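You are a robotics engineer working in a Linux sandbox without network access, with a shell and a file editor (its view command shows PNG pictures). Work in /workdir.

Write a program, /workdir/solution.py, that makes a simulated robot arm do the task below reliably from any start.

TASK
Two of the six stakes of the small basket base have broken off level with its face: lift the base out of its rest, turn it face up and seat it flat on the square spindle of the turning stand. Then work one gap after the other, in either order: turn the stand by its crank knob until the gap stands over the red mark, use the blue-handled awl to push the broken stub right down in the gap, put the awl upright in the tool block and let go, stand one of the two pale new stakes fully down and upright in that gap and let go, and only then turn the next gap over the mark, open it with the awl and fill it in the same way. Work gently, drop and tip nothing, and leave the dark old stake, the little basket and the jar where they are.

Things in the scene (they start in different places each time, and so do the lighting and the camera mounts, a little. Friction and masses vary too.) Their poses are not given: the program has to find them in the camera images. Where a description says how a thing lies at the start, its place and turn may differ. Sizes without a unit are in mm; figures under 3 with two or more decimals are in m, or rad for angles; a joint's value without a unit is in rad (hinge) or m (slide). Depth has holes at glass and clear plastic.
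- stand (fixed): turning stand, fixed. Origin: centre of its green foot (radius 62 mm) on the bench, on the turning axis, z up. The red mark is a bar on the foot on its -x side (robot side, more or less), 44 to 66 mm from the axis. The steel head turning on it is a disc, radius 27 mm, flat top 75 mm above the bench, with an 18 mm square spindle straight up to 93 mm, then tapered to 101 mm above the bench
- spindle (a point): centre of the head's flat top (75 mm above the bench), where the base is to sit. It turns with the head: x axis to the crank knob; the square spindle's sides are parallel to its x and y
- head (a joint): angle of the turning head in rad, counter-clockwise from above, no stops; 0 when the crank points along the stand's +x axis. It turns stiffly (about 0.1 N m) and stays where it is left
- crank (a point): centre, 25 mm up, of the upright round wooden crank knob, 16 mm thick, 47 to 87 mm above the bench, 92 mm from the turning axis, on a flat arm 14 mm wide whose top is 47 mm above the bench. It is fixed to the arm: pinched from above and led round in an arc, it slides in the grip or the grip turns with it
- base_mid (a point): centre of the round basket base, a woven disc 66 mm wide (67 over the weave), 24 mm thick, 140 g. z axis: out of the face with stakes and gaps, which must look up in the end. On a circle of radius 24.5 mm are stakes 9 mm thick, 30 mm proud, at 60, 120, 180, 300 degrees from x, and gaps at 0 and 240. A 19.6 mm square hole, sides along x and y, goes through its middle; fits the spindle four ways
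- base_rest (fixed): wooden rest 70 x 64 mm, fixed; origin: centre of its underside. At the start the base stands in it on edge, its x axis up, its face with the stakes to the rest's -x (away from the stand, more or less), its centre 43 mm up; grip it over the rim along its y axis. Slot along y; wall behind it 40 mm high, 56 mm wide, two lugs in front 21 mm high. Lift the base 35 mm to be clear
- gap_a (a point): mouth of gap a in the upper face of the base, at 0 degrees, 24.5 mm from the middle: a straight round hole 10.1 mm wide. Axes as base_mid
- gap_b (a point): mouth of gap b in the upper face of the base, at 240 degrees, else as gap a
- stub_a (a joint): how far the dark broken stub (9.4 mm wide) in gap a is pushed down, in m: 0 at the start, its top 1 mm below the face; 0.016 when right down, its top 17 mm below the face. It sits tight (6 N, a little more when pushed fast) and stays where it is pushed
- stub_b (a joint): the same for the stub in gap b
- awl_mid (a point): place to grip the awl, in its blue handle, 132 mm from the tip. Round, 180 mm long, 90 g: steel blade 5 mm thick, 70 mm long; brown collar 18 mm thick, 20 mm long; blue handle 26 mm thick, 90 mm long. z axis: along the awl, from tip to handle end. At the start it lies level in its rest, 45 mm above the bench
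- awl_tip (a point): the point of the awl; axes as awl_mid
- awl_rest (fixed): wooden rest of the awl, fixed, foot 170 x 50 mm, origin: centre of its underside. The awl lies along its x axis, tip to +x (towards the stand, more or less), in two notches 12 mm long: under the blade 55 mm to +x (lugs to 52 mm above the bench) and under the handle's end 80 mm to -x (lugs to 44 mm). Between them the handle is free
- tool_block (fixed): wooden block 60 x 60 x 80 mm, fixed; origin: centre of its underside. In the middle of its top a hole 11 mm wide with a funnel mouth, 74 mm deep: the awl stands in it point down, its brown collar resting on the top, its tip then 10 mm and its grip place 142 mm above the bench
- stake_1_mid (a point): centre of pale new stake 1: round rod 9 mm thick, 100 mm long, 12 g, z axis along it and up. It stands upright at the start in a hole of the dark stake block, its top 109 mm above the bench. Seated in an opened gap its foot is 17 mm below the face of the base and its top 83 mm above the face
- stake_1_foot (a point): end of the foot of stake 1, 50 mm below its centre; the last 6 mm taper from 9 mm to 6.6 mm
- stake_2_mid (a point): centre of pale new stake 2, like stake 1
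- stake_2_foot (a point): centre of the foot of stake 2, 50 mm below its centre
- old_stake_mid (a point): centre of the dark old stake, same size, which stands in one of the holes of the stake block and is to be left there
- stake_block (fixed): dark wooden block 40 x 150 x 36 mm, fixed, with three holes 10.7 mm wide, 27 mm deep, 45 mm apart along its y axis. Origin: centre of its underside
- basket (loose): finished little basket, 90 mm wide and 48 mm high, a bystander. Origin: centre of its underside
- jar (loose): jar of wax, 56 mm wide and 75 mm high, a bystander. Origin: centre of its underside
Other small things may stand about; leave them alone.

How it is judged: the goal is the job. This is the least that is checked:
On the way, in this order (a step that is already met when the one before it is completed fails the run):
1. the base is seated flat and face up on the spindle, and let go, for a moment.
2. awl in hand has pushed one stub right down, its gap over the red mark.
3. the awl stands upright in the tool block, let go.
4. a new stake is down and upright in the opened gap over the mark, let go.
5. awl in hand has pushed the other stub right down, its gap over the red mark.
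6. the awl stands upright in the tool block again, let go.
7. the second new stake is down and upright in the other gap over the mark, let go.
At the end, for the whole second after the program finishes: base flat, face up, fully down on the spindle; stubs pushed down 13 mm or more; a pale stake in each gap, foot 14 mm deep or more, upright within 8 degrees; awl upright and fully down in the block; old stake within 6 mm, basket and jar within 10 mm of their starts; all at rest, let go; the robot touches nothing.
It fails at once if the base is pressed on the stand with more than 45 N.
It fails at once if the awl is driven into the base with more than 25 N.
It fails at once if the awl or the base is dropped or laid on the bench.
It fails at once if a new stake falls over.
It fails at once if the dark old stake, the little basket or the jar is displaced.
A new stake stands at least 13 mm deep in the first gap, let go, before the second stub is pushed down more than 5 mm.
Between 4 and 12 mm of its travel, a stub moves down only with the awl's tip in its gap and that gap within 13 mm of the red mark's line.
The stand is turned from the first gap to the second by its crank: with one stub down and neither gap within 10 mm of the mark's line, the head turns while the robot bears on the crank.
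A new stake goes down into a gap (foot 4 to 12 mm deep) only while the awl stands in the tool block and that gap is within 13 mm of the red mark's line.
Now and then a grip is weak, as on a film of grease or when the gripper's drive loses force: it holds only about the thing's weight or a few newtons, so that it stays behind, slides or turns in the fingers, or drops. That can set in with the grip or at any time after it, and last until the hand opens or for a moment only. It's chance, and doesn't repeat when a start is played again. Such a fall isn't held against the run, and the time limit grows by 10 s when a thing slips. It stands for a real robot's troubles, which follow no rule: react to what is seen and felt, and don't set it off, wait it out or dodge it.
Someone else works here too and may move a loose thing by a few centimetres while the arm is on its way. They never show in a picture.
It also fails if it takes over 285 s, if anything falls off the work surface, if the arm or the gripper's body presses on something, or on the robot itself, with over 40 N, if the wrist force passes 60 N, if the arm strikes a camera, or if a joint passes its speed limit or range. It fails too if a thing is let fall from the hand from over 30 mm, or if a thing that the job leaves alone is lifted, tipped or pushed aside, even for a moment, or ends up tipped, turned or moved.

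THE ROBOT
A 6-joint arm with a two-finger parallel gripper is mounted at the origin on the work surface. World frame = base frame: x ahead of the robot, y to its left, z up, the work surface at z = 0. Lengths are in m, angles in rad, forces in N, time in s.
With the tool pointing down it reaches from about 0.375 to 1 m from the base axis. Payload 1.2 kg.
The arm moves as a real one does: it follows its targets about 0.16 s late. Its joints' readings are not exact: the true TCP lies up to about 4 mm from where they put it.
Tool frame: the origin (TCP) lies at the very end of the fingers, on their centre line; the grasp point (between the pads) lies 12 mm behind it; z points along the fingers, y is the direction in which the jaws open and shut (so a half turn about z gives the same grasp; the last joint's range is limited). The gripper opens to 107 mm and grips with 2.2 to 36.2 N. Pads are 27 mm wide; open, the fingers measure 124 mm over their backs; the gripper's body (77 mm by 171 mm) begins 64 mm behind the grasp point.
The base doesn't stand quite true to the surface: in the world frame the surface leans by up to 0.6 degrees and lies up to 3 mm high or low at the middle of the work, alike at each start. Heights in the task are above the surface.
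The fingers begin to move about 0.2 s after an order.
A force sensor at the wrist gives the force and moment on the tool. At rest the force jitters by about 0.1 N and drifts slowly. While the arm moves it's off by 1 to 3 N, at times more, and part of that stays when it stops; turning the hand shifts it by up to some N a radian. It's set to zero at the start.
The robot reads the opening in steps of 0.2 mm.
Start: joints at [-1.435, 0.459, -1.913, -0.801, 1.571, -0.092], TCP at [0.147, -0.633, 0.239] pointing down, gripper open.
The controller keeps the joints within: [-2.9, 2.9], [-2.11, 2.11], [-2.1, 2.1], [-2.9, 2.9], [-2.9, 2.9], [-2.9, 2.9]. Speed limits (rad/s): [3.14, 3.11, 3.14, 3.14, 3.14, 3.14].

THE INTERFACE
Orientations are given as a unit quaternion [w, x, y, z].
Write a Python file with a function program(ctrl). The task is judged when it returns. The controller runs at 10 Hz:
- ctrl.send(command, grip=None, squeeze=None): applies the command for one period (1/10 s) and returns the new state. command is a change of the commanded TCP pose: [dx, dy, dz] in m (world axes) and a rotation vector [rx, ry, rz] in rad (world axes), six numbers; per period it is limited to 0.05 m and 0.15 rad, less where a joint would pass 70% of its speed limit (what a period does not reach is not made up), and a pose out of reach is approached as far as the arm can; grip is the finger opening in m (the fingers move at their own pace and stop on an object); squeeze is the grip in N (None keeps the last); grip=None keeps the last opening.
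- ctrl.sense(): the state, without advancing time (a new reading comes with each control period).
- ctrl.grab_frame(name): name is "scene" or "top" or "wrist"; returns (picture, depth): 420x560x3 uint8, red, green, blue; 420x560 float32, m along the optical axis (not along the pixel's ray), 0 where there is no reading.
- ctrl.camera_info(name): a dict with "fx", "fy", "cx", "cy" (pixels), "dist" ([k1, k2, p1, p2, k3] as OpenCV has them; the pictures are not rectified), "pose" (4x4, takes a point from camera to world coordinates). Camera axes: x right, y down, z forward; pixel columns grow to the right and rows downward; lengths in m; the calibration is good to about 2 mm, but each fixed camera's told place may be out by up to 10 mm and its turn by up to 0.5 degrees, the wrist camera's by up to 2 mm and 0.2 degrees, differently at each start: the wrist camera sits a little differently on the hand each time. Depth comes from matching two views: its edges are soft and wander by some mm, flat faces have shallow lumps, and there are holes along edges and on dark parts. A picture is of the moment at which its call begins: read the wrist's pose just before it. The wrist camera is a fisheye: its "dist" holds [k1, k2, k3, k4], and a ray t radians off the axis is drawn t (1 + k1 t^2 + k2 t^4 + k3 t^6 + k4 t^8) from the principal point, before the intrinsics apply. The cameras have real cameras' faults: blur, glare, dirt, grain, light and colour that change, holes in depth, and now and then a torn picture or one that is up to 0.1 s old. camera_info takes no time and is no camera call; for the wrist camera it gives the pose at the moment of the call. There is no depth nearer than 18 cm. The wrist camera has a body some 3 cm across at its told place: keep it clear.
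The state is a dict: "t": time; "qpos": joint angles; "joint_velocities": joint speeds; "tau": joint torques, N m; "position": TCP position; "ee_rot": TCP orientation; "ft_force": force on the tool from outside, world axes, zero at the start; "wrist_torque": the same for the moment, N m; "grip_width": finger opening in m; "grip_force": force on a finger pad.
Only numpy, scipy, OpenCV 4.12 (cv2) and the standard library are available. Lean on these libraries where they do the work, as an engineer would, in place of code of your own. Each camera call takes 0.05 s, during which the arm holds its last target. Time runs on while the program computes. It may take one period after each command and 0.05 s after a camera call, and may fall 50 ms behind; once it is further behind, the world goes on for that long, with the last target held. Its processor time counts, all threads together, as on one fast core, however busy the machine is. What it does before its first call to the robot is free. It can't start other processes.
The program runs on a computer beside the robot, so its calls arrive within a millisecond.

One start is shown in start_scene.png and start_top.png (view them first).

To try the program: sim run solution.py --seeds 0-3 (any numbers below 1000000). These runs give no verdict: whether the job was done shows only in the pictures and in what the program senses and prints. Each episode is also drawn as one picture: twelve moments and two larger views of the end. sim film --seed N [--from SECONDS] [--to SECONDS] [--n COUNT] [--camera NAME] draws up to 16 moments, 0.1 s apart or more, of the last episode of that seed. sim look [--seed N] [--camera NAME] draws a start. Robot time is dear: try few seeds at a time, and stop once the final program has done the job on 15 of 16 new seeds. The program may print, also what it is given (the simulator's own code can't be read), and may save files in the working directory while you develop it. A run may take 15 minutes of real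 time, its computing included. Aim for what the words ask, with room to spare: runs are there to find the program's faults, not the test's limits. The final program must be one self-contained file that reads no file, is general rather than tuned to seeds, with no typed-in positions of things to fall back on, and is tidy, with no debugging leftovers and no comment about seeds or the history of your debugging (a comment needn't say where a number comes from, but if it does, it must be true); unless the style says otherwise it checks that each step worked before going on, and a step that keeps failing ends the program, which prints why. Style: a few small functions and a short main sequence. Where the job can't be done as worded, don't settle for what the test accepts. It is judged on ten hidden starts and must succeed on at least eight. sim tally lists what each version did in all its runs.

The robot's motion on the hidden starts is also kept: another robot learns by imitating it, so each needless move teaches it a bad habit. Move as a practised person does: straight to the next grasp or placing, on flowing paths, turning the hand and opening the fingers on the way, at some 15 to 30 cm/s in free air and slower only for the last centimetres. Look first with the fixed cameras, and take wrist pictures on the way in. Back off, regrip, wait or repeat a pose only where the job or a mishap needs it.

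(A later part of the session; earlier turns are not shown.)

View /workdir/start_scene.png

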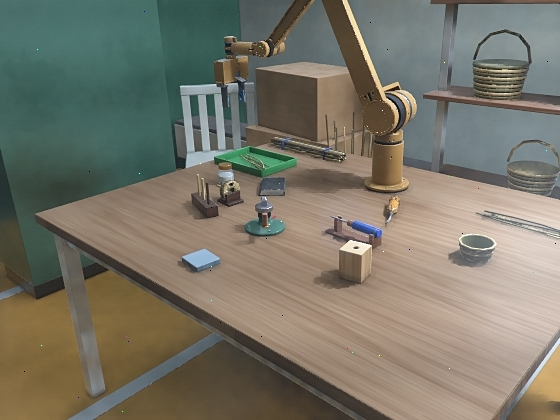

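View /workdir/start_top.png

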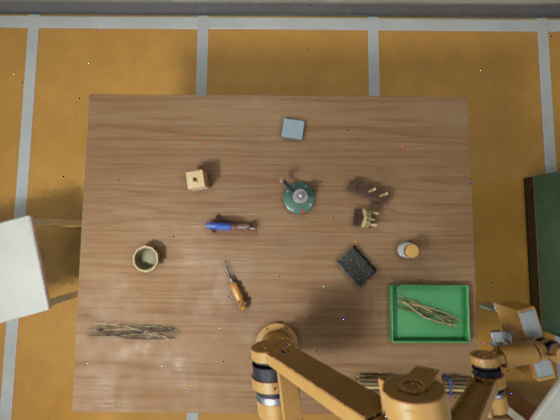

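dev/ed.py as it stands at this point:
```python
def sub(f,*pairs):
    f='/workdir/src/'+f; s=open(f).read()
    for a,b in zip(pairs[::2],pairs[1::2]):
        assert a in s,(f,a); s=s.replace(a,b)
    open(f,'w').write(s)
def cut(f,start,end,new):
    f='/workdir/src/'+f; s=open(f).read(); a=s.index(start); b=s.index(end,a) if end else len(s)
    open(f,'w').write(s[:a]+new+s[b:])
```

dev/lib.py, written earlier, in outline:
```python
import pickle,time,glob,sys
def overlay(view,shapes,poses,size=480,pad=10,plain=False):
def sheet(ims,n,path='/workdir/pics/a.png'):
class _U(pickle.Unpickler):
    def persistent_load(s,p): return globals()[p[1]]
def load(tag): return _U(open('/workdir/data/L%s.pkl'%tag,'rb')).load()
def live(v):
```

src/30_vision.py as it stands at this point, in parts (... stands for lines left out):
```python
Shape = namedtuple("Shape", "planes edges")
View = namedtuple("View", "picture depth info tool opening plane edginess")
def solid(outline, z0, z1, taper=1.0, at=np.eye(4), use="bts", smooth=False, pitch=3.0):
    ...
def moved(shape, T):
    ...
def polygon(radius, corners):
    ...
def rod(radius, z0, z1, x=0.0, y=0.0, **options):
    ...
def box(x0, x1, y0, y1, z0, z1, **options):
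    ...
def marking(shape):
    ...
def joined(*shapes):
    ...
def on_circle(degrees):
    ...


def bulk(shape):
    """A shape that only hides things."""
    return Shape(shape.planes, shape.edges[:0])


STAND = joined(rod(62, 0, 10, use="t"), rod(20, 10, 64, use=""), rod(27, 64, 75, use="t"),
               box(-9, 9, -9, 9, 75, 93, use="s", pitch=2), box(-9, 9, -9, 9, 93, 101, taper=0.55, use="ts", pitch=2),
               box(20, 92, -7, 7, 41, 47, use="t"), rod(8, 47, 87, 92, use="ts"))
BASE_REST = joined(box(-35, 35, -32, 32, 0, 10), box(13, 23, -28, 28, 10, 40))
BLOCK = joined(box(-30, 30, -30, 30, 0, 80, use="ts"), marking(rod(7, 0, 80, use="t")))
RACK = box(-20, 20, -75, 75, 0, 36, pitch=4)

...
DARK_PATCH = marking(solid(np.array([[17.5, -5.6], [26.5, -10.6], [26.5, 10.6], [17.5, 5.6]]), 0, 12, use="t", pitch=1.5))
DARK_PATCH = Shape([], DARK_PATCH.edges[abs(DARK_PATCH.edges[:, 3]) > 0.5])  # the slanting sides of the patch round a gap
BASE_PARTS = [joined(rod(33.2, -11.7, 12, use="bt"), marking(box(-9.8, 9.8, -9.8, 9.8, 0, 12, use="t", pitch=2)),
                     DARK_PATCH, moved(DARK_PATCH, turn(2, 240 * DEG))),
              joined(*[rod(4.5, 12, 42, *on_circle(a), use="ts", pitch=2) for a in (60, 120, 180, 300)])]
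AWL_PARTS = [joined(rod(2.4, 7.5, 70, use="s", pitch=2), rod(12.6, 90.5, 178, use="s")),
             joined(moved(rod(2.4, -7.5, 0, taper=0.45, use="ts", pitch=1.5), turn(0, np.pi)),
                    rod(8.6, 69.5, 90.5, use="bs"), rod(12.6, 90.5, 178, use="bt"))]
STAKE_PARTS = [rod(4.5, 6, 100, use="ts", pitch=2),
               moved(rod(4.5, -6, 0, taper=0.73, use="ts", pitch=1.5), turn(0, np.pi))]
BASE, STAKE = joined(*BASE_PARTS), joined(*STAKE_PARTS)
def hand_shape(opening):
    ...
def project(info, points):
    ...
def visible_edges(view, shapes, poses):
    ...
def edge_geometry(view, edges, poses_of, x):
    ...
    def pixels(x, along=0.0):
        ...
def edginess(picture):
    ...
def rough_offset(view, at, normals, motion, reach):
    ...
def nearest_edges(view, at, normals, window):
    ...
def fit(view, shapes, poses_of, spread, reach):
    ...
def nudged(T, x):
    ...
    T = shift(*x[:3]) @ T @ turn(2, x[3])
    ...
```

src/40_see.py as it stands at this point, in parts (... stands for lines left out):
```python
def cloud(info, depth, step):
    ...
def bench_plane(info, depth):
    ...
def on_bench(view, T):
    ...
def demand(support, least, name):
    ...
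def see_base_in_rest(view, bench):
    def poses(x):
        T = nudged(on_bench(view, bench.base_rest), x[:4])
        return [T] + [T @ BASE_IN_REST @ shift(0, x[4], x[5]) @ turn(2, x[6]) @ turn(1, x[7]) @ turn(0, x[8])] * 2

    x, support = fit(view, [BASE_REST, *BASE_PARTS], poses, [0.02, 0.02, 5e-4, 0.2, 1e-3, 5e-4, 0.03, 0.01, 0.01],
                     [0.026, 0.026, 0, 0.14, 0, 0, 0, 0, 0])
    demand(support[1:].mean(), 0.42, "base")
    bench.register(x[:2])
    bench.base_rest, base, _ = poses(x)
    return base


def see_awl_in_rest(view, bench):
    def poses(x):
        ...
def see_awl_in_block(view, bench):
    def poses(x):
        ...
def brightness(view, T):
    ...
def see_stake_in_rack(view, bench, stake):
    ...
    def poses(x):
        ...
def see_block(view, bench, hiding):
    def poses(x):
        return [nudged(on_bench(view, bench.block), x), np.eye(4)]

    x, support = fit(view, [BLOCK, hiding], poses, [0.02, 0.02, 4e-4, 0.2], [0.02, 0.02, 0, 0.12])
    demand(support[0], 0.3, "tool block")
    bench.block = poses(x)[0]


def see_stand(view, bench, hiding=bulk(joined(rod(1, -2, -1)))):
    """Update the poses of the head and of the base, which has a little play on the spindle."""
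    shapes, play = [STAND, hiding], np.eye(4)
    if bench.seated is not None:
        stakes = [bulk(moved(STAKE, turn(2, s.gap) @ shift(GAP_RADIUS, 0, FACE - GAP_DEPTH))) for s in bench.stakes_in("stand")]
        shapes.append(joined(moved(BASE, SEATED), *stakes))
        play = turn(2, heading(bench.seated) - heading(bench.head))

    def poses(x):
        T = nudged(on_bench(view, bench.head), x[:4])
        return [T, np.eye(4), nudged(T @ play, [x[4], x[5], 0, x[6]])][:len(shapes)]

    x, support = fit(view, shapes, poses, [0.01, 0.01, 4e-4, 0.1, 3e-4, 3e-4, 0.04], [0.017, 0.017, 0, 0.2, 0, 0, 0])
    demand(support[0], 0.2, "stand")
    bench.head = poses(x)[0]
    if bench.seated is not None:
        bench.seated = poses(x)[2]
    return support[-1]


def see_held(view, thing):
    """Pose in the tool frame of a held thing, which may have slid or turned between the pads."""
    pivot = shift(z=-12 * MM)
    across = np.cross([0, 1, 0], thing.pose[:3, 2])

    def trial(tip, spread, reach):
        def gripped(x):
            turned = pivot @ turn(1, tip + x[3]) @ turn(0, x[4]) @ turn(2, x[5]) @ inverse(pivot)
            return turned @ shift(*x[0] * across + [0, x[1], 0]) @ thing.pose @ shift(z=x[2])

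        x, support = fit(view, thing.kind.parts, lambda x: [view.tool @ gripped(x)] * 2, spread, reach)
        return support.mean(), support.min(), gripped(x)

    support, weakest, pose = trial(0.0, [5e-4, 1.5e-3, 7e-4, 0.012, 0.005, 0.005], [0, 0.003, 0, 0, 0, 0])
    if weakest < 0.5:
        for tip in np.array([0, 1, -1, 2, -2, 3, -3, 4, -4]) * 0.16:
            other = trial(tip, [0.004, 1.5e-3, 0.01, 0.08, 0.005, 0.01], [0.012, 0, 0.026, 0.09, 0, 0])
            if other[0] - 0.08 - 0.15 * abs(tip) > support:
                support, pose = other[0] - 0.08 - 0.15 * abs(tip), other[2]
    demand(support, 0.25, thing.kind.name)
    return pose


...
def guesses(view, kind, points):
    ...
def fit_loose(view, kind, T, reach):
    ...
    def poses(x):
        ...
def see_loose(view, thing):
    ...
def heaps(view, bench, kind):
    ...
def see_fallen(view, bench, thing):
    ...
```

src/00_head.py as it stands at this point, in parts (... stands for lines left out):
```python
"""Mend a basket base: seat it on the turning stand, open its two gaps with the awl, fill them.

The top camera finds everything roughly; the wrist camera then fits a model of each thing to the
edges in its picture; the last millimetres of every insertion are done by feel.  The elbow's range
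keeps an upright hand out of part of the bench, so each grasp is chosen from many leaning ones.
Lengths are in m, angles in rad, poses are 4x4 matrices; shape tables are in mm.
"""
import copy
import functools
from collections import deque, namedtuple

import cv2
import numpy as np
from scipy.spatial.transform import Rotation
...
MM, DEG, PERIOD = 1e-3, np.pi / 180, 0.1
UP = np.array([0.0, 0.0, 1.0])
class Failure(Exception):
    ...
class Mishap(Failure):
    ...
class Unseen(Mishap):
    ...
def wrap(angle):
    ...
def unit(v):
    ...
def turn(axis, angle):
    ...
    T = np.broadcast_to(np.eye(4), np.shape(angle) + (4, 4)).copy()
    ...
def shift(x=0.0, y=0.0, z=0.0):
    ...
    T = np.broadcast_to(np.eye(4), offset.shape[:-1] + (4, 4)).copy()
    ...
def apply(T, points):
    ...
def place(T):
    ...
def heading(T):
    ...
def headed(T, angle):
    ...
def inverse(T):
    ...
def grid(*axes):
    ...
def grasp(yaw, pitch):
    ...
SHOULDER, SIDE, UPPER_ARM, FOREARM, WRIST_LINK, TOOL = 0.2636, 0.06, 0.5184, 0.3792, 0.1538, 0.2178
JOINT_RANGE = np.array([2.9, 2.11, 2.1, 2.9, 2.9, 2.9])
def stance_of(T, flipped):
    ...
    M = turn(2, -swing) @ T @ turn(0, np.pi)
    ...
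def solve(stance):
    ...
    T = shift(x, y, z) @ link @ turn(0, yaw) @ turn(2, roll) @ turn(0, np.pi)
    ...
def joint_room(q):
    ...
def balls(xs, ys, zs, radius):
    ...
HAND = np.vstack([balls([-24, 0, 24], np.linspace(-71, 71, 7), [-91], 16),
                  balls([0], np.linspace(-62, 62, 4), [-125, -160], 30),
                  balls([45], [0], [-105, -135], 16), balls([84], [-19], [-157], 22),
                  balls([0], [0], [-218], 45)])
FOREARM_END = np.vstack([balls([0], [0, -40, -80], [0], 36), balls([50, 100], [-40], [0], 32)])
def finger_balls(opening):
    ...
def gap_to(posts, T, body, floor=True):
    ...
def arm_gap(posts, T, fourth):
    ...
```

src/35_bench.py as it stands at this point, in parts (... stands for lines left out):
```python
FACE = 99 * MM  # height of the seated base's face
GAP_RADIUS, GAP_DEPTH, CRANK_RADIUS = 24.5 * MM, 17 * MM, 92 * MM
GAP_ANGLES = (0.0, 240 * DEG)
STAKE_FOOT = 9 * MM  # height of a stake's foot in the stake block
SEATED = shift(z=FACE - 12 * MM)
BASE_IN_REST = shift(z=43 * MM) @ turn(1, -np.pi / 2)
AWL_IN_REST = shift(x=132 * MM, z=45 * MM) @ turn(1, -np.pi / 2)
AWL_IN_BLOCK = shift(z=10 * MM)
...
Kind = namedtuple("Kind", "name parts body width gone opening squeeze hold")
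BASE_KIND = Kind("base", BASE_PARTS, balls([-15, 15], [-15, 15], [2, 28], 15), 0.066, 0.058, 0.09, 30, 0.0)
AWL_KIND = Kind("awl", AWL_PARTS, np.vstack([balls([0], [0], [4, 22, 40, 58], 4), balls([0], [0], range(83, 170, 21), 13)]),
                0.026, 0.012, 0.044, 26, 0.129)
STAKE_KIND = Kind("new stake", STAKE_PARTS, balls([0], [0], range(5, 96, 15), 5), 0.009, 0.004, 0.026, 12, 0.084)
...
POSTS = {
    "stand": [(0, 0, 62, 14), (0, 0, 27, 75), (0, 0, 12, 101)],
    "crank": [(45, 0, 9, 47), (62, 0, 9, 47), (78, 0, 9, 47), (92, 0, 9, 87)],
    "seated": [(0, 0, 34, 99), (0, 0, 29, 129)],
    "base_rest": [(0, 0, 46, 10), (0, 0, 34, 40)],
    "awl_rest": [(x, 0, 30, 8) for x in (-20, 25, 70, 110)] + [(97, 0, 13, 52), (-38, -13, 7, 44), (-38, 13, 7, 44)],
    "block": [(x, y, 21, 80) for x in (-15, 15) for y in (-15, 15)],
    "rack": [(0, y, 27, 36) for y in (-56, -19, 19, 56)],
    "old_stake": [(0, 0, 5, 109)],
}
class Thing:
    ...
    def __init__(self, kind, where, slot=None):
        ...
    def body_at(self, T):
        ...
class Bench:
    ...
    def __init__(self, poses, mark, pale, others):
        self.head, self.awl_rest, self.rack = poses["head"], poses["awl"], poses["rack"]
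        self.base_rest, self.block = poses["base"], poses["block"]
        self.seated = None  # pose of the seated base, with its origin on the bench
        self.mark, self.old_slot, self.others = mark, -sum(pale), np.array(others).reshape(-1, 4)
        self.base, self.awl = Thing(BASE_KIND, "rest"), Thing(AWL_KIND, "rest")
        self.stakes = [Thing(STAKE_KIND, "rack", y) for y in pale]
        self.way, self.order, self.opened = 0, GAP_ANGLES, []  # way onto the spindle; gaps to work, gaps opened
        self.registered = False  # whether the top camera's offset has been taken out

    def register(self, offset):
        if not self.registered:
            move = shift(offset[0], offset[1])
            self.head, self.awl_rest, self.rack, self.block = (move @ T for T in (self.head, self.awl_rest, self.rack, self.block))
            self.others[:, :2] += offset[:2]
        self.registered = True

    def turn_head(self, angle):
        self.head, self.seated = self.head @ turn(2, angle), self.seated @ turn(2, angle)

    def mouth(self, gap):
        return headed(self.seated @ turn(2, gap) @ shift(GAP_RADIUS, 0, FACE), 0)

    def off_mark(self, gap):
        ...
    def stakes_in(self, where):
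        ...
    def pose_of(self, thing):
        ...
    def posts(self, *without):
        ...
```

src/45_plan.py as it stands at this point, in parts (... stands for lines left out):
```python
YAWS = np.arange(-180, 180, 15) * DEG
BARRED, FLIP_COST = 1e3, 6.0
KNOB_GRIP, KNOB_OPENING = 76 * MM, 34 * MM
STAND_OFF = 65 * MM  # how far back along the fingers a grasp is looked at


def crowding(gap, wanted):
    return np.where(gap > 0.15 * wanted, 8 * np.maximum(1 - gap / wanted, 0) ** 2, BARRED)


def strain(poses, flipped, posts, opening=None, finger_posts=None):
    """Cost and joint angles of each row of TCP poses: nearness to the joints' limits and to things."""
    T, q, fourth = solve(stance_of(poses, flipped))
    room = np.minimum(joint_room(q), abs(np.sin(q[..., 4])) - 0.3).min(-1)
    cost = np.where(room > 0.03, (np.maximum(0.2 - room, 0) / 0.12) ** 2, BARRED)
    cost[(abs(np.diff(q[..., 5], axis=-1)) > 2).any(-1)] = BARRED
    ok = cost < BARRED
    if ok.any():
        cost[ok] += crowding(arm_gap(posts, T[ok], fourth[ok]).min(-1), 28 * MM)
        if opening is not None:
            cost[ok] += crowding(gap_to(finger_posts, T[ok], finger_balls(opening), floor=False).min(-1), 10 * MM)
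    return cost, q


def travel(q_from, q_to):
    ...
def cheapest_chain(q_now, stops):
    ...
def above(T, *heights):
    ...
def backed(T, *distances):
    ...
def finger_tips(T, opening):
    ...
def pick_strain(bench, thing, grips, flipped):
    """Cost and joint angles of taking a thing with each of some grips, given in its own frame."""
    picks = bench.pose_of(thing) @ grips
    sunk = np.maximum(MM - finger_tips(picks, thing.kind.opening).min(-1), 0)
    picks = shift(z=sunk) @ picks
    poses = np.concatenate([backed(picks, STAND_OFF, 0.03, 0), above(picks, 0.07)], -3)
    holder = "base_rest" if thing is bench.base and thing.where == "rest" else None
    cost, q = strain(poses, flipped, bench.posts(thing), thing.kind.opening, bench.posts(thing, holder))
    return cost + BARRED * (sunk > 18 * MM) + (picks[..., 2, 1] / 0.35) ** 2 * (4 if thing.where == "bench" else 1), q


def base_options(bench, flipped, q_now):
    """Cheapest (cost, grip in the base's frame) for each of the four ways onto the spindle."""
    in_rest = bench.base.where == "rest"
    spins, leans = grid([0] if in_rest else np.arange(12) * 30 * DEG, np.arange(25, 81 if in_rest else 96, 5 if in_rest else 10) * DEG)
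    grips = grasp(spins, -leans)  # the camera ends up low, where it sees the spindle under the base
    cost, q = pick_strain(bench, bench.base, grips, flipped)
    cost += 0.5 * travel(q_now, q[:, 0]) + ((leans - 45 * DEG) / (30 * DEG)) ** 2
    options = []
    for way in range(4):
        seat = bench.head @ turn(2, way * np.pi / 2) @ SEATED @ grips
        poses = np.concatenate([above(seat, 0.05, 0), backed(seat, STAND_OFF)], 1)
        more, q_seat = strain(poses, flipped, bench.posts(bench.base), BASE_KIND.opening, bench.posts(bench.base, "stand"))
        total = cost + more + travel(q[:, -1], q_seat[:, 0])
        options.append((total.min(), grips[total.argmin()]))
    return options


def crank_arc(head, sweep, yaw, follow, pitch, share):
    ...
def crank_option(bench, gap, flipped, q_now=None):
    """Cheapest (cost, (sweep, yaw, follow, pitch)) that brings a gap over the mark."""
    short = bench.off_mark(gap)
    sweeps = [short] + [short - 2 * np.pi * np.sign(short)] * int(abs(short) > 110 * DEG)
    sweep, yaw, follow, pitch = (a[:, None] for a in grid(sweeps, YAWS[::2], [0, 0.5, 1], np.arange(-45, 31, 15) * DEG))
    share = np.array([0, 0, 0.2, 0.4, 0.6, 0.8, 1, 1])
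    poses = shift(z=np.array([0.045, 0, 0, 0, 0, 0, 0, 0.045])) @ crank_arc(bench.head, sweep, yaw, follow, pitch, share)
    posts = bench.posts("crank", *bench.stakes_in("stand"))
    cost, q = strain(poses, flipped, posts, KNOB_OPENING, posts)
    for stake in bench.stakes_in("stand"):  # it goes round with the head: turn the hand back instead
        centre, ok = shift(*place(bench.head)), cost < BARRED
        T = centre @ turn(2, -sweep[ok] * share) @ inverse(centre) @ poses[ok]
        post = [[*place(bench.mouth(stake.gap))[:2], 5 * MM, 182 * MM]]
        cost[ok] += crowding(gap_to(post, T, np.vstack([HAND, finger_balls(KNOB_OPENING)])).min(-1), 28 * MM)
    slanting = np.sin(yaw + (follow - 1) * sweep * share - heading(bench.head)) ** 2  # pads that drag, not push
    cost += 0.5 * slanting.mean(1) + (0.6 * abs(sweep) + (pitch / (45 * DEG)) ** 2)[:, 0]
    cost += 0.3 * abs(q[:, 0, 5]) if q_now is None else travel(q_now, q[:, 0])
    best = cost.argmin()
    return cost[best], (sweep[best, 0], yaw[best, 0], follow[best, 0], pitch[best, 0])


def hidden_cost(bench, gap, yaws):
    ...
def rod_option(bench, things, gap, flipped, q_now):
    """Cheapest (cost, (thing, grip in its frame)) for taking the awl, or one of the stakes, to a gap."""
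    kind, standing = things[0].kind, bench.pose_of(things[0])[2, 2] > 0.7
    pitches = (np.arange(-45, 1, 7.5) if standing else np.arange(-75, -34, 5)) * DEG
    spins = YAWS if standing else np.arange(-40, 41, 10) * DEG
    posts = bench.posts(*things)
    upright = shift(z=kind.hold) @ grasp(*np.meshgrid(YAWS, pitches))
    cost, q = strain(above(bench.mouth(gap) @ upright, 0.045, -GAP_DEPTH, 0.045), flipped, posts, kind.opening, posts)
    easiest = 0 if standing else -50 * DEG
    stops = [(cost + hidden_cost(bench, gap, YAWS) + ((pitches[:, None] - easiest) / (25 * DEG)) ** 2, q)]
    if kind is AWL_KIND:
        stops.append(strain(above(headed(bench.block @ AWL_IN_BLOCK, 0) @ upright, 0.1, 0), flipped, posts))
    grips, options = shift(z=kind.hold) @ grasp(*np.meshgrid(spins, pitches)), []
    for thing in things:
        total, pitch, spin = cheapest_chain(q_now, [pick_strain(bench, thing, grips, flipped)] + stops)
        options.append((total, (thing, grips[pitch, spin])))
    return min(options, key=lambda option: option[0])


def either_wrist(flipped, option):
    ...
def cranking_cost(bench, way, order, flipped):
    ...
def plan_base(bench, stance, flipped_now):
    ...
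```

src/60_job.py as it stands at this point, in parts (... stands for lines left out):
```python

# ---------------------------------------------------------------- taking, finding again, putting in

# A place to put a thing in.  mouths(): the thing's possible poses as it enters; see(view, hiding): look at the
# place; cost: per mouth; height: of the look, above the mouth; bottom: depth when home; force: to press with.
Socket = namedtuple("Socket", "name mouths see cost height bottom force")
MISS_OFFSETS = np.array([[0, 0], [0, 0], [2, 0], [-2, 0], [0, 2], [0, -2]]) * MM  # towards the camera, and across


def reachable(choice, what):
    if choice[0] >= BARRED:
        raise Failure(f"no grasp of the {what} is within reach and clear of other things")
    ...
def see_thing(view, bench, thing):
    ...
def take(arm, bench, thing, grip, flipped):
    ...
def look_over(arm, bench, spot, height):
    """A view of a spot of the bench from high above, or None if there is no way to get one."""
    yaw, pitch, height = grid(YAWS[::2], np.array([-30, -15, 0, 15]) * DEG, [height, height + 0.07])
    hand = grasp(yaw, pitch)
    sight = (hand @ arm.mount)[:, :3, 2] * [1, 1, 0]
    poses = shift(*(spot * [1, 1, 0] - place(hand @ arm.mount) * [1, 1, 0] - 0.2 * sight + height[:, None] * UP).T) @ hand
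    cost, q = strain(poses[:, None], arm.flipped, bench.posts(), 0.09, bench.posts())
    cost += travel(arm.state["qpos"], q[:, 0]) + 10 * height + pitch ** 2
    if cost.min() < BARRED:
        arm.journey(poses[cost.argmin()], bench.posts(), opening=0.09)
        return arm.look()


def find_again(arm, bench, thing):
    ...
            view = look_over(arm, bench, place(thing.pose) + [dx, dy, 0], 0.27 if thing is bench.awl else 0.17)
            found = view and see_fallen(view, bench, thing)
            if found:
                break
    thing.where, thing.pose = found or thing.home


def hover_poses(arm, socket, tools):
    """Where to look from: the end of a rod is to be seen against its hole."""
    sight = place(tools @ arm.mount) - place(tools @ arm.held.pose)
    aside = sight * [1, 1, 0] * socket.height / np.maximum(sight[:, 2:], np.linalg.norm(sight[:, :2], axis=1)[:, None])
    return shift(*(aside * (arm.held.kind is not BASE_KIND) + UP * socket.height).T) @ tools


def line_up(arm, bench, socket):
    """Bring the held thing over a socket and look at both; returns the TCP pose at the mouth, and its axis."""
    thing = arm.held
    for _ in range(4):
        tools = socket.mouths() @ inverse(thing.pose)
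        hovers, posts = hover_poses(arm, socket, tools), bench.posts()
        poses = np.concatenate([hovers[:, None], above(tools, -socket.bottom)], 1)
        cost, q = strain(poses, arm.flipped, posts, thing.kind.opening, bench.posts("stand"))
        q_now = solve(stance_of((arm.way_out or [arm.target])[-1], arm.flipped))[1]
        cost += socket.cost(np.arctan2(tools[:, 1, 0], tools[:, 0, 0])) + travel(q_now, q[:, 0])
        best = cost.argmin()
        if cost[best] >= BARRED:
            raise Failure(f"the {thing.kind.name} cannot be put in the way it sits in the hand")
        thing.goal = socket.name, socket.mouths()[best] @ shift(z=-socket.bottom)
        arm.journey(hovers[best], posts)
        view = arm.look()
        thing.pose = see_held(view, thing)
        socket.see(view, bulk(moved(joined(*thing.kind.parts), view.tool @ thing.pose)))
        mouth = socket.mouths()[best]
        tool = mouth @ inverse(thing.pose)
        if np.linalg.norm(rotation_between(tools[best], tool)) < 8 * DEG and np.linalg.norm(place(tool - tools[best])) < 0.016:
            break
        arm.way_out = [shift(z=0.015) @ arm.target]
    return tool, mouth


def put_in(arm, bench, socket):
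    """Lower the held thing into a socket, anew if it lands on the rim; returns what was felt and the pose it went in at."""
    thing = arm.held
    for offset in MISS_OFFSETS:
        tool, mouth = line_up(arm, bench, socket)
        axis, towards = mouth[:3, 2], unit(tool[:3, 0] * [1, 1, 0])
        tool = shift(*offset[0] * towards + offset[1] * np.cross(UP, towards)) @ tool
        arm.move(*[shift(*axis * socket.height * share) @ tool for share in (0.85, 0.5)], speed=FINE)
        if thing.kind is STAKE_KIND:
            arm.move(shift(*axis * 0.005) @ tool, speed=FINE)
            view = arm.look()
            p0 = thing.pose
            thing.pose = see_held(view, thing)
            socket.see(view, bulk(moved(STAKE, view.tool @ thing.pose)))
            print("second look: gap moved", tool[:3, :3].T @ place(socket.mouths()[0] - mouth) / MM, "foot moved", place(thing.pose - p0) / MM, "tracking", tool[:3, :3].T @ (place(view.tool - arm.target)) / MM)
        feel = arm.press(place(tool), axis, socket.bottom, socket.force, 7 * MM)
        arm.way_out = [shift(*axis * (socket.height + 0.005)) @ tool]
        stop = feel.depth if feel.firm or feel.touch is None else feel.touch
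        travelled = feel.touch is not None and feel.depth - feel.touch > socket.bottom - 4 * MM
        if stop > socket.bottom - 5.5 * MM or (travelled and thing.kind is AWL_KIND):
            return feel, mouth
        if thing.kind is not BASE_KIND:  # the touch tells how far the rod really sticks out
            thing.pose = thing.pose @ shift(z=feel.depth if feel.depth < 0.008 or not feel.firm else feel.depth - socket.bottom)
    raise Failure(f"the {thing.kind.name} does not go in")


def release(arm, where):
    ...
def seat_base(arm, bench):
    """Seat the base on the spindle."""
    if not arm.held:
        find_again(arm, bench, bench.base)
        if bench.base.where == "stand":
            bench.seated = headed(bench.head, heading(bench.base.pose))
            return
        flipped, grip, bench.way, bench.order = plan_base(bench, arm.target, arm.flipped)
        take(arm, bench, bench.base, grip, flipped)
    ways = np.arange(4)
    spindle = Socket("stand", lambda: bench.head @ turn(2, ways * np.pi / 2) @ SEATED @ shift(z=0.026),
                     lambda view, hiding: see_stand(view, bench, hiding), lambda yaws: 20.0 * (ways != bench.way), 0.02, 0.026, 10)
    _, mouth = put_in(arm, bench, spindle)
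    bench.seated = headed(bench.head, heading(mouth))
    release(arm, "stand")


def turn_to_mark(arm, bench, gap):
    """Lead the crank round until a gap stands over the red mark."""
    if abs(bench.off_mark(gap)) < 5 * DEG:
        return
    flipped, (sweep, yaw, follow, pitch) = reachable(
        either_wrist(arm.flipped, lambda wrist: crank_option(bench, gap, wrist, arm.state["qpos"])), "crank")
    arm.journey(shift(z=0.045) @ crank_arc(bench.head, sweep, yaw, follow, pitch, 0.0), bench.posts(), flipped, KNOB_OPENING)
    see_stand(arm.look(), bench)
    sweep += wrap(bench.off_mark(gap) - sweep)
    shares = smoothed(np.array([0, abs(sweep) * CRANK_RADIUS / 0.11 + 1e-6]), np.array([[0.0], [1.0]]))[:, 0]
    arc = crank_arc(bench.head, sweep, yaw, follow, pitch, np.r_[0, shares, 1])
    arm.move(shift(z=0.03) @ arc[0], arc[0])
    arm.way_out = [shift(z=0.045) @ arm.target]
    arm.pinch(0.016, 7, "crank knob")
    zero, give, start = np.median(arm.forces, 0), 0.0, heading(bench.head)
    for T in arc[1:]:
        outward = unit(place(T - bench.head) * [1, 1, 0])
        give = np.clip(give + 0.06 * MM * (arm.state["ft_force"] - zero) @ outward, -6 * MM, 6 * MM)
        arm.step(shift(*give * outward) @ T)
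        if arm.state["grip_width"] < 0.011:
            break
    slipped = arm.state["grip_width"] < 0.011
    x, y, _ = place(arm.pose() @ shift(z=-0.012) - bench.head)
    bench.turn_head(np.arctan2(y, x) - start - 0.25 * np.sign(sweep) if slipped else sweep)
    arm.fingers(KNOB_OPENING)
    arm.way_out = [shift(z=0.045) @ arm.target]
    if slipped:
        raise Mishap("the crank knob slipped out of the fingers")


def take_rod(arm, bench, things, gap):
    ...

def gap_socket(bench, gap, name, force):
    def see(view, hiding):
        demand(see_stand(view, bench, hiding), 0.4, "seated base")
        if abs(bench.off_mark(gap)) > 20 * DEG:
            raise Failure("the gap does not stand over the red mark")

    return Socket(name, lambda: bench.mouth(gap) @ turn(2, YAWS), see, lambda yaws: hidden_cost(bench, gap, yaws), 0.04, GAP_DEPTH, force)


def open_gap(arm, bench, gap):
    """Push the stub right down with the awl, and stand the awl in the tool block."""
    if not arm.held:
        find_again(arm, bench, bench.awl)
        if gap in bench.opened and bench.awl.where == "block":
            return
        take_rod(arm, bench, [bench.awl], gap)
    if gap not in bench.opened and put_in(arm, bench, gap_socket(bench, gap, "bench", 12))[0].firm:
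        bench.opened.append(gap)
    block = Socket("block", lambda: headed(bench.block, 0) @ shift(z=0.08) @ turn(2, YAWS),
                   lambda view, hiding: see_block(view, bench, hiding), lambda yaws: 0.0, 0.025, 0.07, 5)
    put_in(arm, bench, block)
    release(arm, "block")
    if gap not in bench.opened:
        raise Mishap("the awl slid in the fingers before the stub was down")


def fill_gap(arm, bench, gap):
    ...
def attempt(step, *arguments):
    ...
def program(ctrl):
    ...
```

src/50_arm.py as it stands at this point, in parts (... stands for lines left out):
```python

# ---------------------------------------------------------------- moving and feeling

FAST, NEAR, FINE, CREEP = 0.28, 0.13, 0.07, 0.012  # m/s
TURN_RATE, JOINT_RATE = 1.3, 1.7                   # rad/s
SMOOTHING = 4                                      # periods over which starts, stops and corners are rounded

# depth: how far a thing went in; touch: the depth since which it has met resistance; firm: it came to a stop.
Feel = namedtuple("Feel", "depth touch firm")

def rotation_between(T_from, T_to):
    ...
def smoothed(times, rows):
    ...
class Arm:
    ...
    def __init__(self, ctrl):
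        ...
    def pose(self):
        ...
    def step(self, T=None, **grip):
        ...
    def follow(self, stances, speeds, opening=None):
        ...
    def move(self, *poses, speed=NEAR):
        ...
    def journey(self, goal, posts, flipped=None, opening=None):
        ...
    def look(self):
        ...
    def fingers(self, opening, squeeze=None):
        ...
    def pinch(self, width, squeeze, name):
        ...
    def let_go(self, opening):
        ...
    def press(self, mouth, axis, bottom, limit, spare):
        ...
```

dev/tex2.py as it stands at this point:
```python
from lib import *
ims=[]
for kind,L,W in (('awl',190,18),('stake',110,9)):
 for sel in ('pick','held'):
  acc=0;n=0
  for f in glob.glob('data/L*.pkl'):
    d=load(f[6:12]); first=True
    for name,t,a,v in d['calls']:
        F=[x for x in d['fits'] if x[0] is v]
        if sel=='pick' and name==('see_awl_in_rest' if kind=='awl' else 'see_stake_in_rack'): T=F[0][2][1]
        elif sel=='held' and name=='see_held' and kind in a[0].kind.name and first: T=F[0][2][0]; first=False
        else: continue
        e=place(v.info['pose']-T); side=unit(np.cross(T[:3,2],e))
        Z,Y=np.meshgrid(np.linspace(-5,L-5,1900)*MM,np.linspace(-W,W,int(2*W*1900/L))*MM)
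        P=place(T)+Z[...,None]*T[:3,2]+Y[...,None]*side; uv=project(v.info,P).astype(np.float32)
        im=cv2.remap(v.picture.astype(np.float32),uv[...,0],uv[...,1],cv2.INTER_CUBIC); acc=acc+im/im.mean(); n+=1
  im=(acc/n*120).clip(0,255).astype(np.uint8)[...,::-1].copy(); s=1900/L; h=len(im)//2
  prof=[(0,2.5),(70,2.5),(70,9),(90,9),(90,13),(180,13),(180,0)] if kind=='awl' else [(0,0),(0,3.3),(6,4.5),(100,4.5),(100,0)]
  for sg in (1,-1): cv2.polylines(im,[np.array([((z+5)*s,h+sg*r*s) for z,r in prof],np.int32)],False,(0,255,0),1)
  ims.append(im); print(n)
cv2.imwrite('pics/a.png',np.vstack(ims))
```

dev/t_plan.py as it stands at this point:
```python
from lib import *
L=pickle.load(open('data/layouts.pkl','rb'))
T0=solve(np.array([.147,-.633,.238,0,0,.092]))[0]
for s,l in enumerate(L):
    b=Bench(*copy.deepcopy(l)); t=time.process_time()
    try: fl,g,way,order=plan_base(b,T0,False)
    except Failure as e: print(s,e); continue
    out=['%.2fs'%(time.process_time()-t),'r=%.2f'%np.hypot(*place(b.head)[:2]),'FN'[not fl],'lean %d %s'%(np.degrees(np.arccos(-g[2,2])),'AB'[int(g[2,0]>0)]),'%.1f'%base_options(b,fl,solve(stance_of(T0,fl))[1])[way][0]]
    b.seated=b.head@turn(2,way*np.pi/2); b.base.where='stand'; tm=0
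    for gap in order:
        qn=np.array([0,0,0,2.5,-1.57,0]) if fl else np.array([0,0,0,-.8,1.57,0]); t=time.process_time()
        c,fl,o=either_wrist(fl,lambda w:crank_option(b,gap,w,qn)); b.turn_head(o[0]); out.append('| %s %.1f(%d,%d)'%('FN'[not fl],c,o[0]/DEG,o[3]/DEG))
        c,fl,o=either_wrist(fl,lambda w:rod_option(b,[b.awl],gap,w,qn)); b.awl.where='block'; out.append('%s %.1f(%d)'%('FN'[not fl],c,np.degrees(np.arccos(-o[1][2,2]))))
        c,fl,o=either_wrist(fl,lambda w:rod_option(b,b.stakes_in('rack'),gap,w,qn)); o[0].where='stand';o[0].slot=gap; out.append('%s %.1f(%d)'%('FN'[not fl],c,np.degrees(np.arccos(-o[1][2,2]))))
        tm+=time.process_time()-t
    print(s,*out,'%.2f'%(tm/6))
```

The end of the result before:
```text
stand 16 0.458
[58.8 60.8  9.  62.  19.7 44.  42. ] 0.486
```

```bash
cd /workdir/dev; export OMP_NUM_THREADS=1; python3 - <<'E'
from ed import *
cut('30_vision.py','STAND = joined','BASE_REST','''STAND = joined(rod(60.9, 3, 9, use="bt"), rod(15, 9, 44, use=""), rod(19.7, 44, 62, use="s"), rod(27, 62, 75),
               box(-9, 9, -9, 9, 75, 93, use="s", pitch=2), box(-9, 9, -9, 9, 93, 101, taper=0.55, use="ts", pitch=2),
               box(20, 92, -7, 7, 42, 47, use="bt"), rod(7.9, 47, 87, 92, use="ts"))
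''')
sub('30_vision.py','''STAND = joined''','''NOTHING = Shape([], np.zeros((0, 13)))
STAND = joined''')
cut('40_see.py','def see_stand','def see_held','''def see_stand(view, bench, hiding=NOTHING):
    """Update the poses of the head and of the base, which has a little play on the spindle."""
    base, play = NOTHING, np.eye(4)
    if bench.seated is not None:
        stakes = [bulk(moved(STAKE, turn(2, s.gap) @ shift(GAP_RADIUS, 0, FACE - GAP_DEPTH))) for s in bench.stakes_in("stand")]
        base, play = joined(moved(BASE, SEATED), *stakes), turn(2, heading(bench.seated) - heading(bench.head))

    def poses(x):
        T = nudged(on_bench(view, bench.head), x[:4])
        return [T, nudged(T @ play, [x[4], x[5], 0, x[6]]), np.eye(4)]

    x, support = fit(view, [STAND, base, hiding], poses, [0.01, 0.01, 4e-4, bench.head_doubt, 3e-4, 3e-4, 0.04],
                     [0.018, 0.018, 0, 2 * bench.head_doubt, 0, 0, 0])
    demand(support[0], 0.25, "stand")
    head, seated, _ = poses(x)
    bench.head, bench.seated, bench.head_doubt = head, None if base is NOTHING else seated, 0.03
    return support[1]


''')
sub('40_see.py','''    bench.base_rest, base, _ = poses(x)
''','''    bench.base_rest, base, _ = poses(x)
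    with contextlib.suppress(Unseen):  # the crank shows better from here than from over the spindle
        see_stand(view, bench, bulk(moved(BASE, base)))
''')
sub('00_head.py','import copy','import contextlib\nimport copy')
sub('35_bench.py','''        self.seated = None ''','''        self.head_doubt = 0.06  # how far out the head's angle may be
        self.seated = None ''','def turn_head(self, angle):','def turn_head(self, angle, doubt=0.06):','''self.seated @ turn(2, angle)
''','''self.seated @ turn(2, angle)
        self.head_doubt = doubt
''')
sub('45_plan.py','opening=None, finger_posts=None):','load=None, load_posts=None):','''        if opening is not None:
            cost[ok] += crowding(gap_to(finger_posts, T[ok], finger_balls(opening), floor''','''        if load is not None:
            cost[ok] += crowding(gap_to(load_posts, T[ok], load, floor''',
'bench.posts(thing), thing.kind.opening','bench.posts(thing), finger_balls(thing.kind.opening)','bench.posts(bench.base), BASE_KIND.opening, bench','bench.posts(bench.base), finger_balls(BASE_KIND.opening), bench',
'posts, KNOB_OPENING, posts','posts, finger_balls(KNOB_OPENING), posts','posts, kind.opening, posts','posts, finger_balls(kind.opening), posts','(30 * DEG)) ** 2\n    options','(22 * DEG)) ** 2\n    options')
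sub('60_job.py','bench.posts(), 0.09, bench','bench.posts(), finger_balls(0.09), bench',
'''    bench.turn_head(np.arctan2(y, x) - start - 0.25 * np.sign(sweep) if slipped else sweep)
''','''    bench.turn_head(*(np.arctan2(y, x) - start - 0.25 * np.sign(sweep), 0.12) if slipped else (sweep,))
''','''        demand(see_stand(view, bench, hiding), 0.4,''','''        demand(see_stand(view, bench, hiding), 0.42,''')
cut('60_job.py','        if thing.kind is STAKE_KIND:\n            arm.move','        feel =','')
cut('60_job.py','def hover_poses','def put_in','''def line_up(arm, bench, socket):
    """Bring the held thing near a socket and look at both; returns the TCP pose and the thing's pose at the mouth."""
    thing = arm.held
    for _ in range(4):
        mouths = socket.mouths()
        choice, side = grid(np.arange(len(mouths)), [-1, 1] if socket.beside else [0])
        tools = mouths[choice] @ inverse(thing.pose)
        jaws = unit(tools[:, :3, 1] * [1, 1, 0])
        aside = (socket.beside * side + abs(side) * (place(bench.head - mouths[choice]) * jaws).sum(1))[:, None] * jaws
        path = np.stack([shift(*(aside * share + UP * socket.height).T) @ tools for share in (1, 0.6, 0.3, 0)]
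                        + [shift(z=-socket.bottom) @ tools], 1)
        load = np.vstack([finger_balls(thing.kind.opening), thing.body_at(thing.pose)])
        cost, q = strain(path, arm.flipped, bench.posts(), load, bench.posts("stand", "seated", "crank", "block"))
        start = (arm.way_out or [arm.target])[-1]
        cost += socket.cost(np.arctan2(tools[:, 1, 0], tools[:, 0, 0]), choice) + travel(solve(stance_of(start, arm.flipped))[1], q[:, 0])
        best = (cost + 8 * np.linalg.norm(place(path[:, 0] - start), axis=1) + 8 * np.linalg.norm(aside, axis=1)).argmin()
        if cost[best] >= BARRED:
            raise Failure(f"the {thing.kind.name} cannot be put in the way it sits in the hand")
        thing.goal = socket.name, mouths[choice[best]] @ shift(z=-socket.bottom)
        arm.journey(path[best, 0], bench.posts())
        view = arm.look()
        thing.pose = see_held(view, thing)
        socket.see(view, bulk(moved(joined(*thing.kind.parts), view.tool @ thing.pose)))
        mouth = socket.mouths()[choice[best]]
        tool = mouth @ inverse(thing.pose)
        if np.linalg.norm(rotation_between(tools[best], tool)) < 12 * DEG and np.linalg.norm(place(tool - tools[best])) < 0.022:
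            break
        arm.way_out = [shift(z=0.015) @ arm.target]
    return tool, mouth


''')
sub('60_job.py','see cost height bottom','see cost height beside bottom','''place; cost: per mouth; height: of the look, above the mouth; bottom: depth when home; force: to press with.''','''place; cost(yaws, indices): per mouth; height, beside: where the look is taken, above the mouth and beside the
# stand's axis (a rod's end shows badly against the base); bottom: depth when home; force: to press with.''',
'lambda yaws: 20.0 * (ways != bench.way), 0.02,','lambda yaws, way: 20.0 * (way != bench.way), 0.02, 0,','lambda yaws: hidden_cost(bench, gap, yaws), 0.04,','lambda yaws, _: hidden_cost(bench, gap, yaws), 0.04, 0.048,','lambda yaws: 0.0, 0.025,','lambda *_: 0.0, 0.025, 0,',
'''for share in (0.85, 0.5)], speed=FINE)''','''for share in (1.0, 0.45)], speed=0.1)''')
sub('50_arm.py','FAST, NEAR, FINE, CREEP = 0.28, 0.13, 0.07, 0.012','FAST, NEAR, CREEP = 0.28, 0.13, 0.012')
E
sed -i "s/o\[0\].slot=gap/o[0].gap=gap/" t_plan.py; cd ..; python3 dev/t_plan.py | awk '{ if ($7>7.5 || $6>70 || NF<12 || /[0-9][0-9]\.[0-9]\(/) print }'
cat > dev/t_held.py <<'E'
# replay see_held with synthetic prior errors: does it find its way back, and does it stay put when nothing slipped?
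from lib import *
rng=np.random.default_rng(0); R={}
for f in sorted(glob.glob('data/L*.pkl')):
    d=load(f[6:12]); seen=set()
    for name,t,a,v in d['calls']:
        if name!='see_held': continue
        th=rekind(a)[0]; key=(th.kind.name,round(th.home[1][0,3],3),th.home[0])
        if key in seen: continue
        seen.add(key); v=live(v); p0=th.pose; t0=time.process_time(); n=[0]; ref=see_held(v,th); dt=time.process_time()-t0
        line='%s %.0f %-5s lean %2.0f  %s rot %4.1f %.2fs |'%(f[6:12],t,th.kind.name[-5:],np.degrees(np.arccos(-p0[2,2])),(inverse(p0)@ref)[:3,3].round(4)*1e3,np.degrees(np.linalg.norm(rotation_between(p0,ref))),dt)
        for sl,ro in ((.003,0),(-.006,0),(.012,0),(-.02,0),(0,.06),(.005,-.12),(.008,.3)):
            th.pose=shift(z=-.012)@turn(1,ro)@shift(z=.012)@p0@shift(z=sl)
            try: e=(inverse(ref)@see_held(v,th))[:3,3]*1e3; line+=' %4.1f/%5.1f'%(np.hypot(*e[:2]),e[2])
            except Unseen: line+=' unseen'
        print(line)
E
python3 dev/t_held.py | sort -k3,3
```

```text
0 0.28s r=0.56 F lean 65 A 4.7 | F 0.9(67,0) F 1.7(59) F 0.2(0) | F 1.7(-119,0) F 0.2(7) F 0.2(0) 0.01
1 0.27s r=0.58 F lean 59 A 2.4 | F 1.0(-62,0) F 1.8(59) F 0.3(7) | F 2.0(119,0) F 0.5(14) F 0.5(7) 0.01
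2 0.20s r=0.61 N lean 45 A 7.4 | N 0.2(9,0) N 2.6(50) N 1.3(14) | N 2.9(-120,-29) N 1.4(14) N 2.6(14) 0.01
3 0.29s r=0.70 N lean 45 A 1.5 | N 1.9(100,-14) N 2.6(50) N 0.2(0) | N 1.6(119,0) N 0.3(0) N 0.4(0) 0.01
4 0.22s r=0.56 F lean 65 A 4.4 | F 0.8(65,0) F 1.5(50) F 0.5(7) | F 2.0(119,0) F 0.3(7) F 0.5(14) 0.01
5 0.25s r=0.51 F lean 50 A 8.2 | F 1.5(88,0) F 2.1(65) F 0.2(7) | F 1.3(120,0) F 0.7(14) F 0.4(7) 0.01
6 0.22s r=0.69 N lean 45 A 2.0 | N 1.5(-73,-14) N 2.3(50) N 1.0(14) | N 1.6(-120,0) N 0.4(0) N 2.9(22) 0.01
7 0.35s r=0.67 N lean 35 A 2.4 | N 0.6(-16,-14) N 2.4(50) N 0.3(7) | N 2.0(-120,-14) N 0.5(7) N 0.9(7) 0.02
8 0.21s r=0.58 F lean 45 A 3.0 | F 0.8(10,0) F 2.1(65) F 0.3(7) | F 1.9(120,0) F 0.6(14) F 0.6(14) 0.01
9 0.26s r=0.55 F lean 75 A 6.0 | F 1.0(73,0) F 1.4(50) F 0.2(7) | F 1.6(-120,0) F 0.5(7) F 0.2(7) 0.01
10 0.08s r=0.55 F lean 54 A 2.1 | F 0.4(29,0) F 2.2(70) F 0.4(7) | F 3.4(-120,0) F 0.3(7) F 0.4(7) 0.01
11 0.10s r=0.55 N lean 70 A 5.0 | F 9.1(-72,0) F 3.0(50) F 2.5(7) | F 1.8(-120,0) F 0.2(0) F 0.3(7) 0.02
12 0.19s r=0.61 N lean 50 A 2.3 | F 9.0(-58,0) F 3.8(65) F 2.4(0) | F 2.8(-120,-29) F 0.6(14) F 0.2(0) 0.01
13 0.15s r=0.60 N lean 45 A 4.0 | N 0.2(7,0) N 3.0(40) N 1.2(22) | N 2.4(-120,-29) N 1.5(22) N 3.1(14) 0.01
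14 0.36s r=0.57 F lean 59 A 2.1 | F 0.6(30,0) F 1.9(65) F 0.2(7) | F 1.4(120,0) F 0.6(14) F 0.3(7) 0.01
15 0.24s r=0.64 N lean 50 A 2.8 | N 0.4(-4,0) N 2.8(45) N 0.7(14) | N 1.6(-120,-14) N 0.8(7) N 1.5(7) 0.01
16 0.28s r=0.54 F lean 54 A 1.7 | F 0.9(58,0) F 1.4(54) F 0.5(14) | F 2.1(120,-14) F 0.2(0) F 0.5(14) 0.01
17 0.08s r=0.53 N lean 40 A 2.2 | F 10.2(170,0) F 3.3(59) F 2.5(7) | F 2.2(120,0) F 0.7(14) F 0.3(7) 0.02
18 0.09s r=0.54 F lean 65 A 5.6 | F 1.1(63,0) F 1.7(65) F 0.1(0) | F 1.3(120,0) F 0.6(7) F 0.1(0) 0.01
19 0.32s r=0.58 F lean 59 A 2.5 | F 0.9(43,0) F 2.1(65) F 0.2(7) | F 1.4(120,0) F 0.3(7) F 0.2(7) 0.01
20 0.14s r=0.59 N lean 75 A 6.7 | N 0.8(49,-14) N 8.7(59) N 1.5(22) | N 2.2(-120,-14) N 2.1(29) N 2.9(22) 0.01
21 0.15s r=0.57 F lean 45 A 2.0 | F 0.5(39,0) F 2.0(65) F 0.3(7) | F 1.9(-120,0) F 0.3(7) F 0.3(7) 0.01
22 0.23s r=0.60 N lean 50 A 2.4 | N 0.2(0,0) N 3.1(40) N 1.3(22) | N 5.4(-120,-14) N 1.3(14) N 2.9(14) 0.01
23 0.09s r=0.56 F lean 54 A 5.0 | F 0.2(6,0) F 2.3(70) F 0.1(0) | F 1.5(-120,0) F 0.6(14) F 0.2(0) 0.01
24 0.06s r=0.62 N lean 54 A 8.7 | N 0.3(15,0) N 2.8(50) N 1.0(14) | N 2.1(-120,-29) N 1.2(14) N 2.4(14) 0.01
25 0.09s r=0.55 N lean 40 A 2.5 | F 8.9(-46,0) F 3.1(54) F 2.5(7) | F 1.8(-120,0) F 0.6(14) F 0.3(7) 0.01
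26 0.30s r=0.69 N lean 40 A 2.6 | N 1.2(-60,-14) N 2.4(50) N 0.3(7) | N 1.5(-120,0) N 0.5(0) N 0.6(0) 0.02
27 0.27s r=0.59 F lean 50 A 2.0 | F 0.9(18,0) F 2.1(65) F 0.1(0) | F 5.5(120,14) F 0.2(7) F 0.1(0) 0.01
28 0.24s r=0.72 N lean 65 A 4.2 | N 2.0(103,0) N 2.9(50) N 0.3(7) | N 1.3(120,0) N 2.3(29) N 1.5(22) 0.01
29 0.21s r=0.53 F lean 59 A 4.1 | F 1.2(-62,0) F 1.6(59) F 0.3(7) | F 1.4(120,0) F 0.3(7) F 0.4(7) 0.01
30 0.28s r=0.67 N lean 25 A 3.5 | N 1.5(81,-14) N 2.5(50) N 0.3(7) | N 2.2(120,-29) N 1.7(22) N 0.4(7) 0.01
31 0.28s r=0.59 N lean 45 A 3.5 | N 0.4(-8,-14) N 2.8(45) N 1.5(22) | N 2.3(-120,-29) N 1.5(22) N 3.0(29) 0.01
32 0.23s r=0.63 N lean 35 A 5.9 | N 0.2(13,0) F 9.5(59) F 2.5(7) | F 5.6(-120,-14) F 0.5(14) F 0.2(7) 0.01
33 0.25s r=0.63 N lean 45 A 2.3 | N 0.4(-11,0) N 3.2(40) N 0.7(14) | N 2.1(-120,-14) N 0.9(14) N 1.8(7) 0.01
34 0.18s r=0.50 F lean 59 A 7.0 | F 1.0(93,0) F 1.5(50) F 0.4(7) | F 2.0(120,0) F 0.7(14) F 0.6(14) 0.01
35 0.15s r=0.64 N lean 35 A 4.6 | N 2.7(179,-14) N 2.5(54) N 0.7(14) | F 9.8(120,-29) F 2.9(14) F 2.4(7) 0.01
36 0.27s r=0.62 F lean 59 A 2.8 | F 2.7(69,0) F 1.9(65) F 0.2(7) | F 3.2(-120,0) F 0.3(7) F 0.3(7) 0.01
37 0.29s r=0.61 N lean 35 A 3.6 | N 0.3(-5,0) N 2.6(50) N 1.2(14) | N 2.2(-120,-29) N 1.2(14) N 2.6(7) 0.01
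38 0.17s r=0.61 N lean 40 A 1.9 | N 2.3(-67,-29) N 3.3(35) N 1.0(14) | N 2.2(-120,-14) N 1.0(14) N 2.1(22) 0.01
39 0.15s r=0.63 N lean 40 A 3.2 | N 0.2(10,0) N 2.7(45) N 0.7(14) | N 2.0(-120,-14) N 0.9(14) N 2.0(7) 0.01
056923 28 awl   lean 50  [-0.1 -0.4 -0.3] rot  0.0 0.01s |  0.7/  3.1  1.6/ -0.8  1.2/ -0.5  1.9/ -1.0  8.0/  0.5  2.1/ -0.5  0.1/ -0.5
056923 61 awl   lean 15  [-0.1  0.5  0.3] rot  0.2 0.13s |  1.2/  2.3  4.7/  2.7  7.0/  7.5  3.7/  0.7  4.8/  2.8  0.1/  2.2  5.6/  4.2
224507 23 awl   lean 50  [ 0. -0. -0.] rot  0.2 0.01s |  0.3/  2.9  0.3/  0.2  0.7/  0.5  0.1/ -0.0  0.5/  0.2  0.6/  0.5  0.7/  0.2
224507 67 awl   lean  0  [ 0.8 -1.6 -0.3] rot  0.4 0.01s |  1.0/  3.0  0.1/ -0.3  2.3/  6.1  0.1/ -1.0  0.2/  0.2  2.1/  5.1  2.4/  6.2
671483 26 awl   lean 50  [-0.  -0.7  0.1] rot  0.2 0.01s |  0.3/  2.8  3.1/  0.5  0.7/  0.4  4.7/ -0.5  6.6/  0.7  0.2/  0.3  4.0/  0.5
671483 58 awl   lean 22  [ 1.  -1.7 -0.7] rot  0.4 0.01s |  3.0/  0.7  4.2/  1.9  4.1/  2.4  1.8/ -1.2  5.7/  0.8  4.1/  2.7  3.2/  0.3
682869 25 awl   lean 50  [ 0.5 -0.8  0.2] rot  0.2 0.01s |  0.1/  2.7  1.6/  1.0  2.4/  1.8  1.9/  0.9  1.8/  1.2  2.3/  1.8  1.8/  1.3
056923 10 base  lean 75  [ 0.1 -0.6 -0.7] rot  0.2 0.01s |  0.7/ -0.2  0.6/ -0.2  0.7/ -0.2  2.1/  0.3  0.7/ -0.2  0.6/ -0.2  0.7/ -0.2
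224507 8 base  lean 45  [ 0.2 -1.7  0.2] rot  0.4 0.02s |  0.2/  3.4  0.4/  0.8  0.4/  0.1  0.1/  0.7  0.1/ -0.4  0.5/  0.1  0.4/  0.1
671483 8 base  lean 45  [-0.1  1.  -0.1] rot  0.5 0.02s |  0.5/  2.2  0.3/  1.0  0.1/  0.1  0.3/  0.9  0.5/  0.1  0.4/  1.0  0.2/ -0.1
682869 8 base  lean 45  [-0.2 -1.7  0.3] rot  0.1 0.14s |  0.7/  1.0  0.7/  1.0  0.7/  1.0  0.9/  1.0  0.4/  0.1  0.7/  1.0  2.4/  1.7
056923 44 stake lean  7  [-0.4  0.4 -0. ] rot  0.2 0.01s |  0.3/  2.9  1.5/ -6.0  3.6/  8.3  8.2/ -3.6  4.9/ 13.4  9.8/  5.6  4.0/  7.5
224507 39 stake lean 22  [-1.2 -0.7 -0.1] rot  0.0 0.01s |  0.4/  2.9  0.6/ -8.4  1.0/  0.8  1.0/-10.9  5.4/  0.1  0.5/ -0.7  2.0/  3.8
224507 83 stake lean 30  [-0.3 -1.4  0.2] rot  0.1 0.01s |  0.5/  2.7  0.3/ -6.2  0.2/ 11.8  0.4/-20.2  5.4/ -0.2  0.7/ -3.6 22.7/ 11.2
671483 43 stake lean 22  [-0.4 -0.8  0. ] rot  0.1 0.01s |  0.1/  2.9  0.5/ -5.8  1.0/  1.4  4.6/ -2.2  4.2/  0.2  8.5/  7.1 22.5/ 11.2
671483 74 stake lean 15  [-0.5 -0.6  0. ] rot  0.0 0.01s |  1.1/  2.2  0.4/ -6.1  0.2/ 11.9  0.1/-20.1  4.7/  0.1  1.1/  2.1 15.0/ 16.0
682869 43 stake lean  7  [-0.5 -1.3  0.1] rot  0.1 0.01s |  0.9/  2.8  2.2/ -4.9  4.8/ 10.5  5.0/-11.0  4.0/  8.5  1.5/  3.3  6.2/ 12.9
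```

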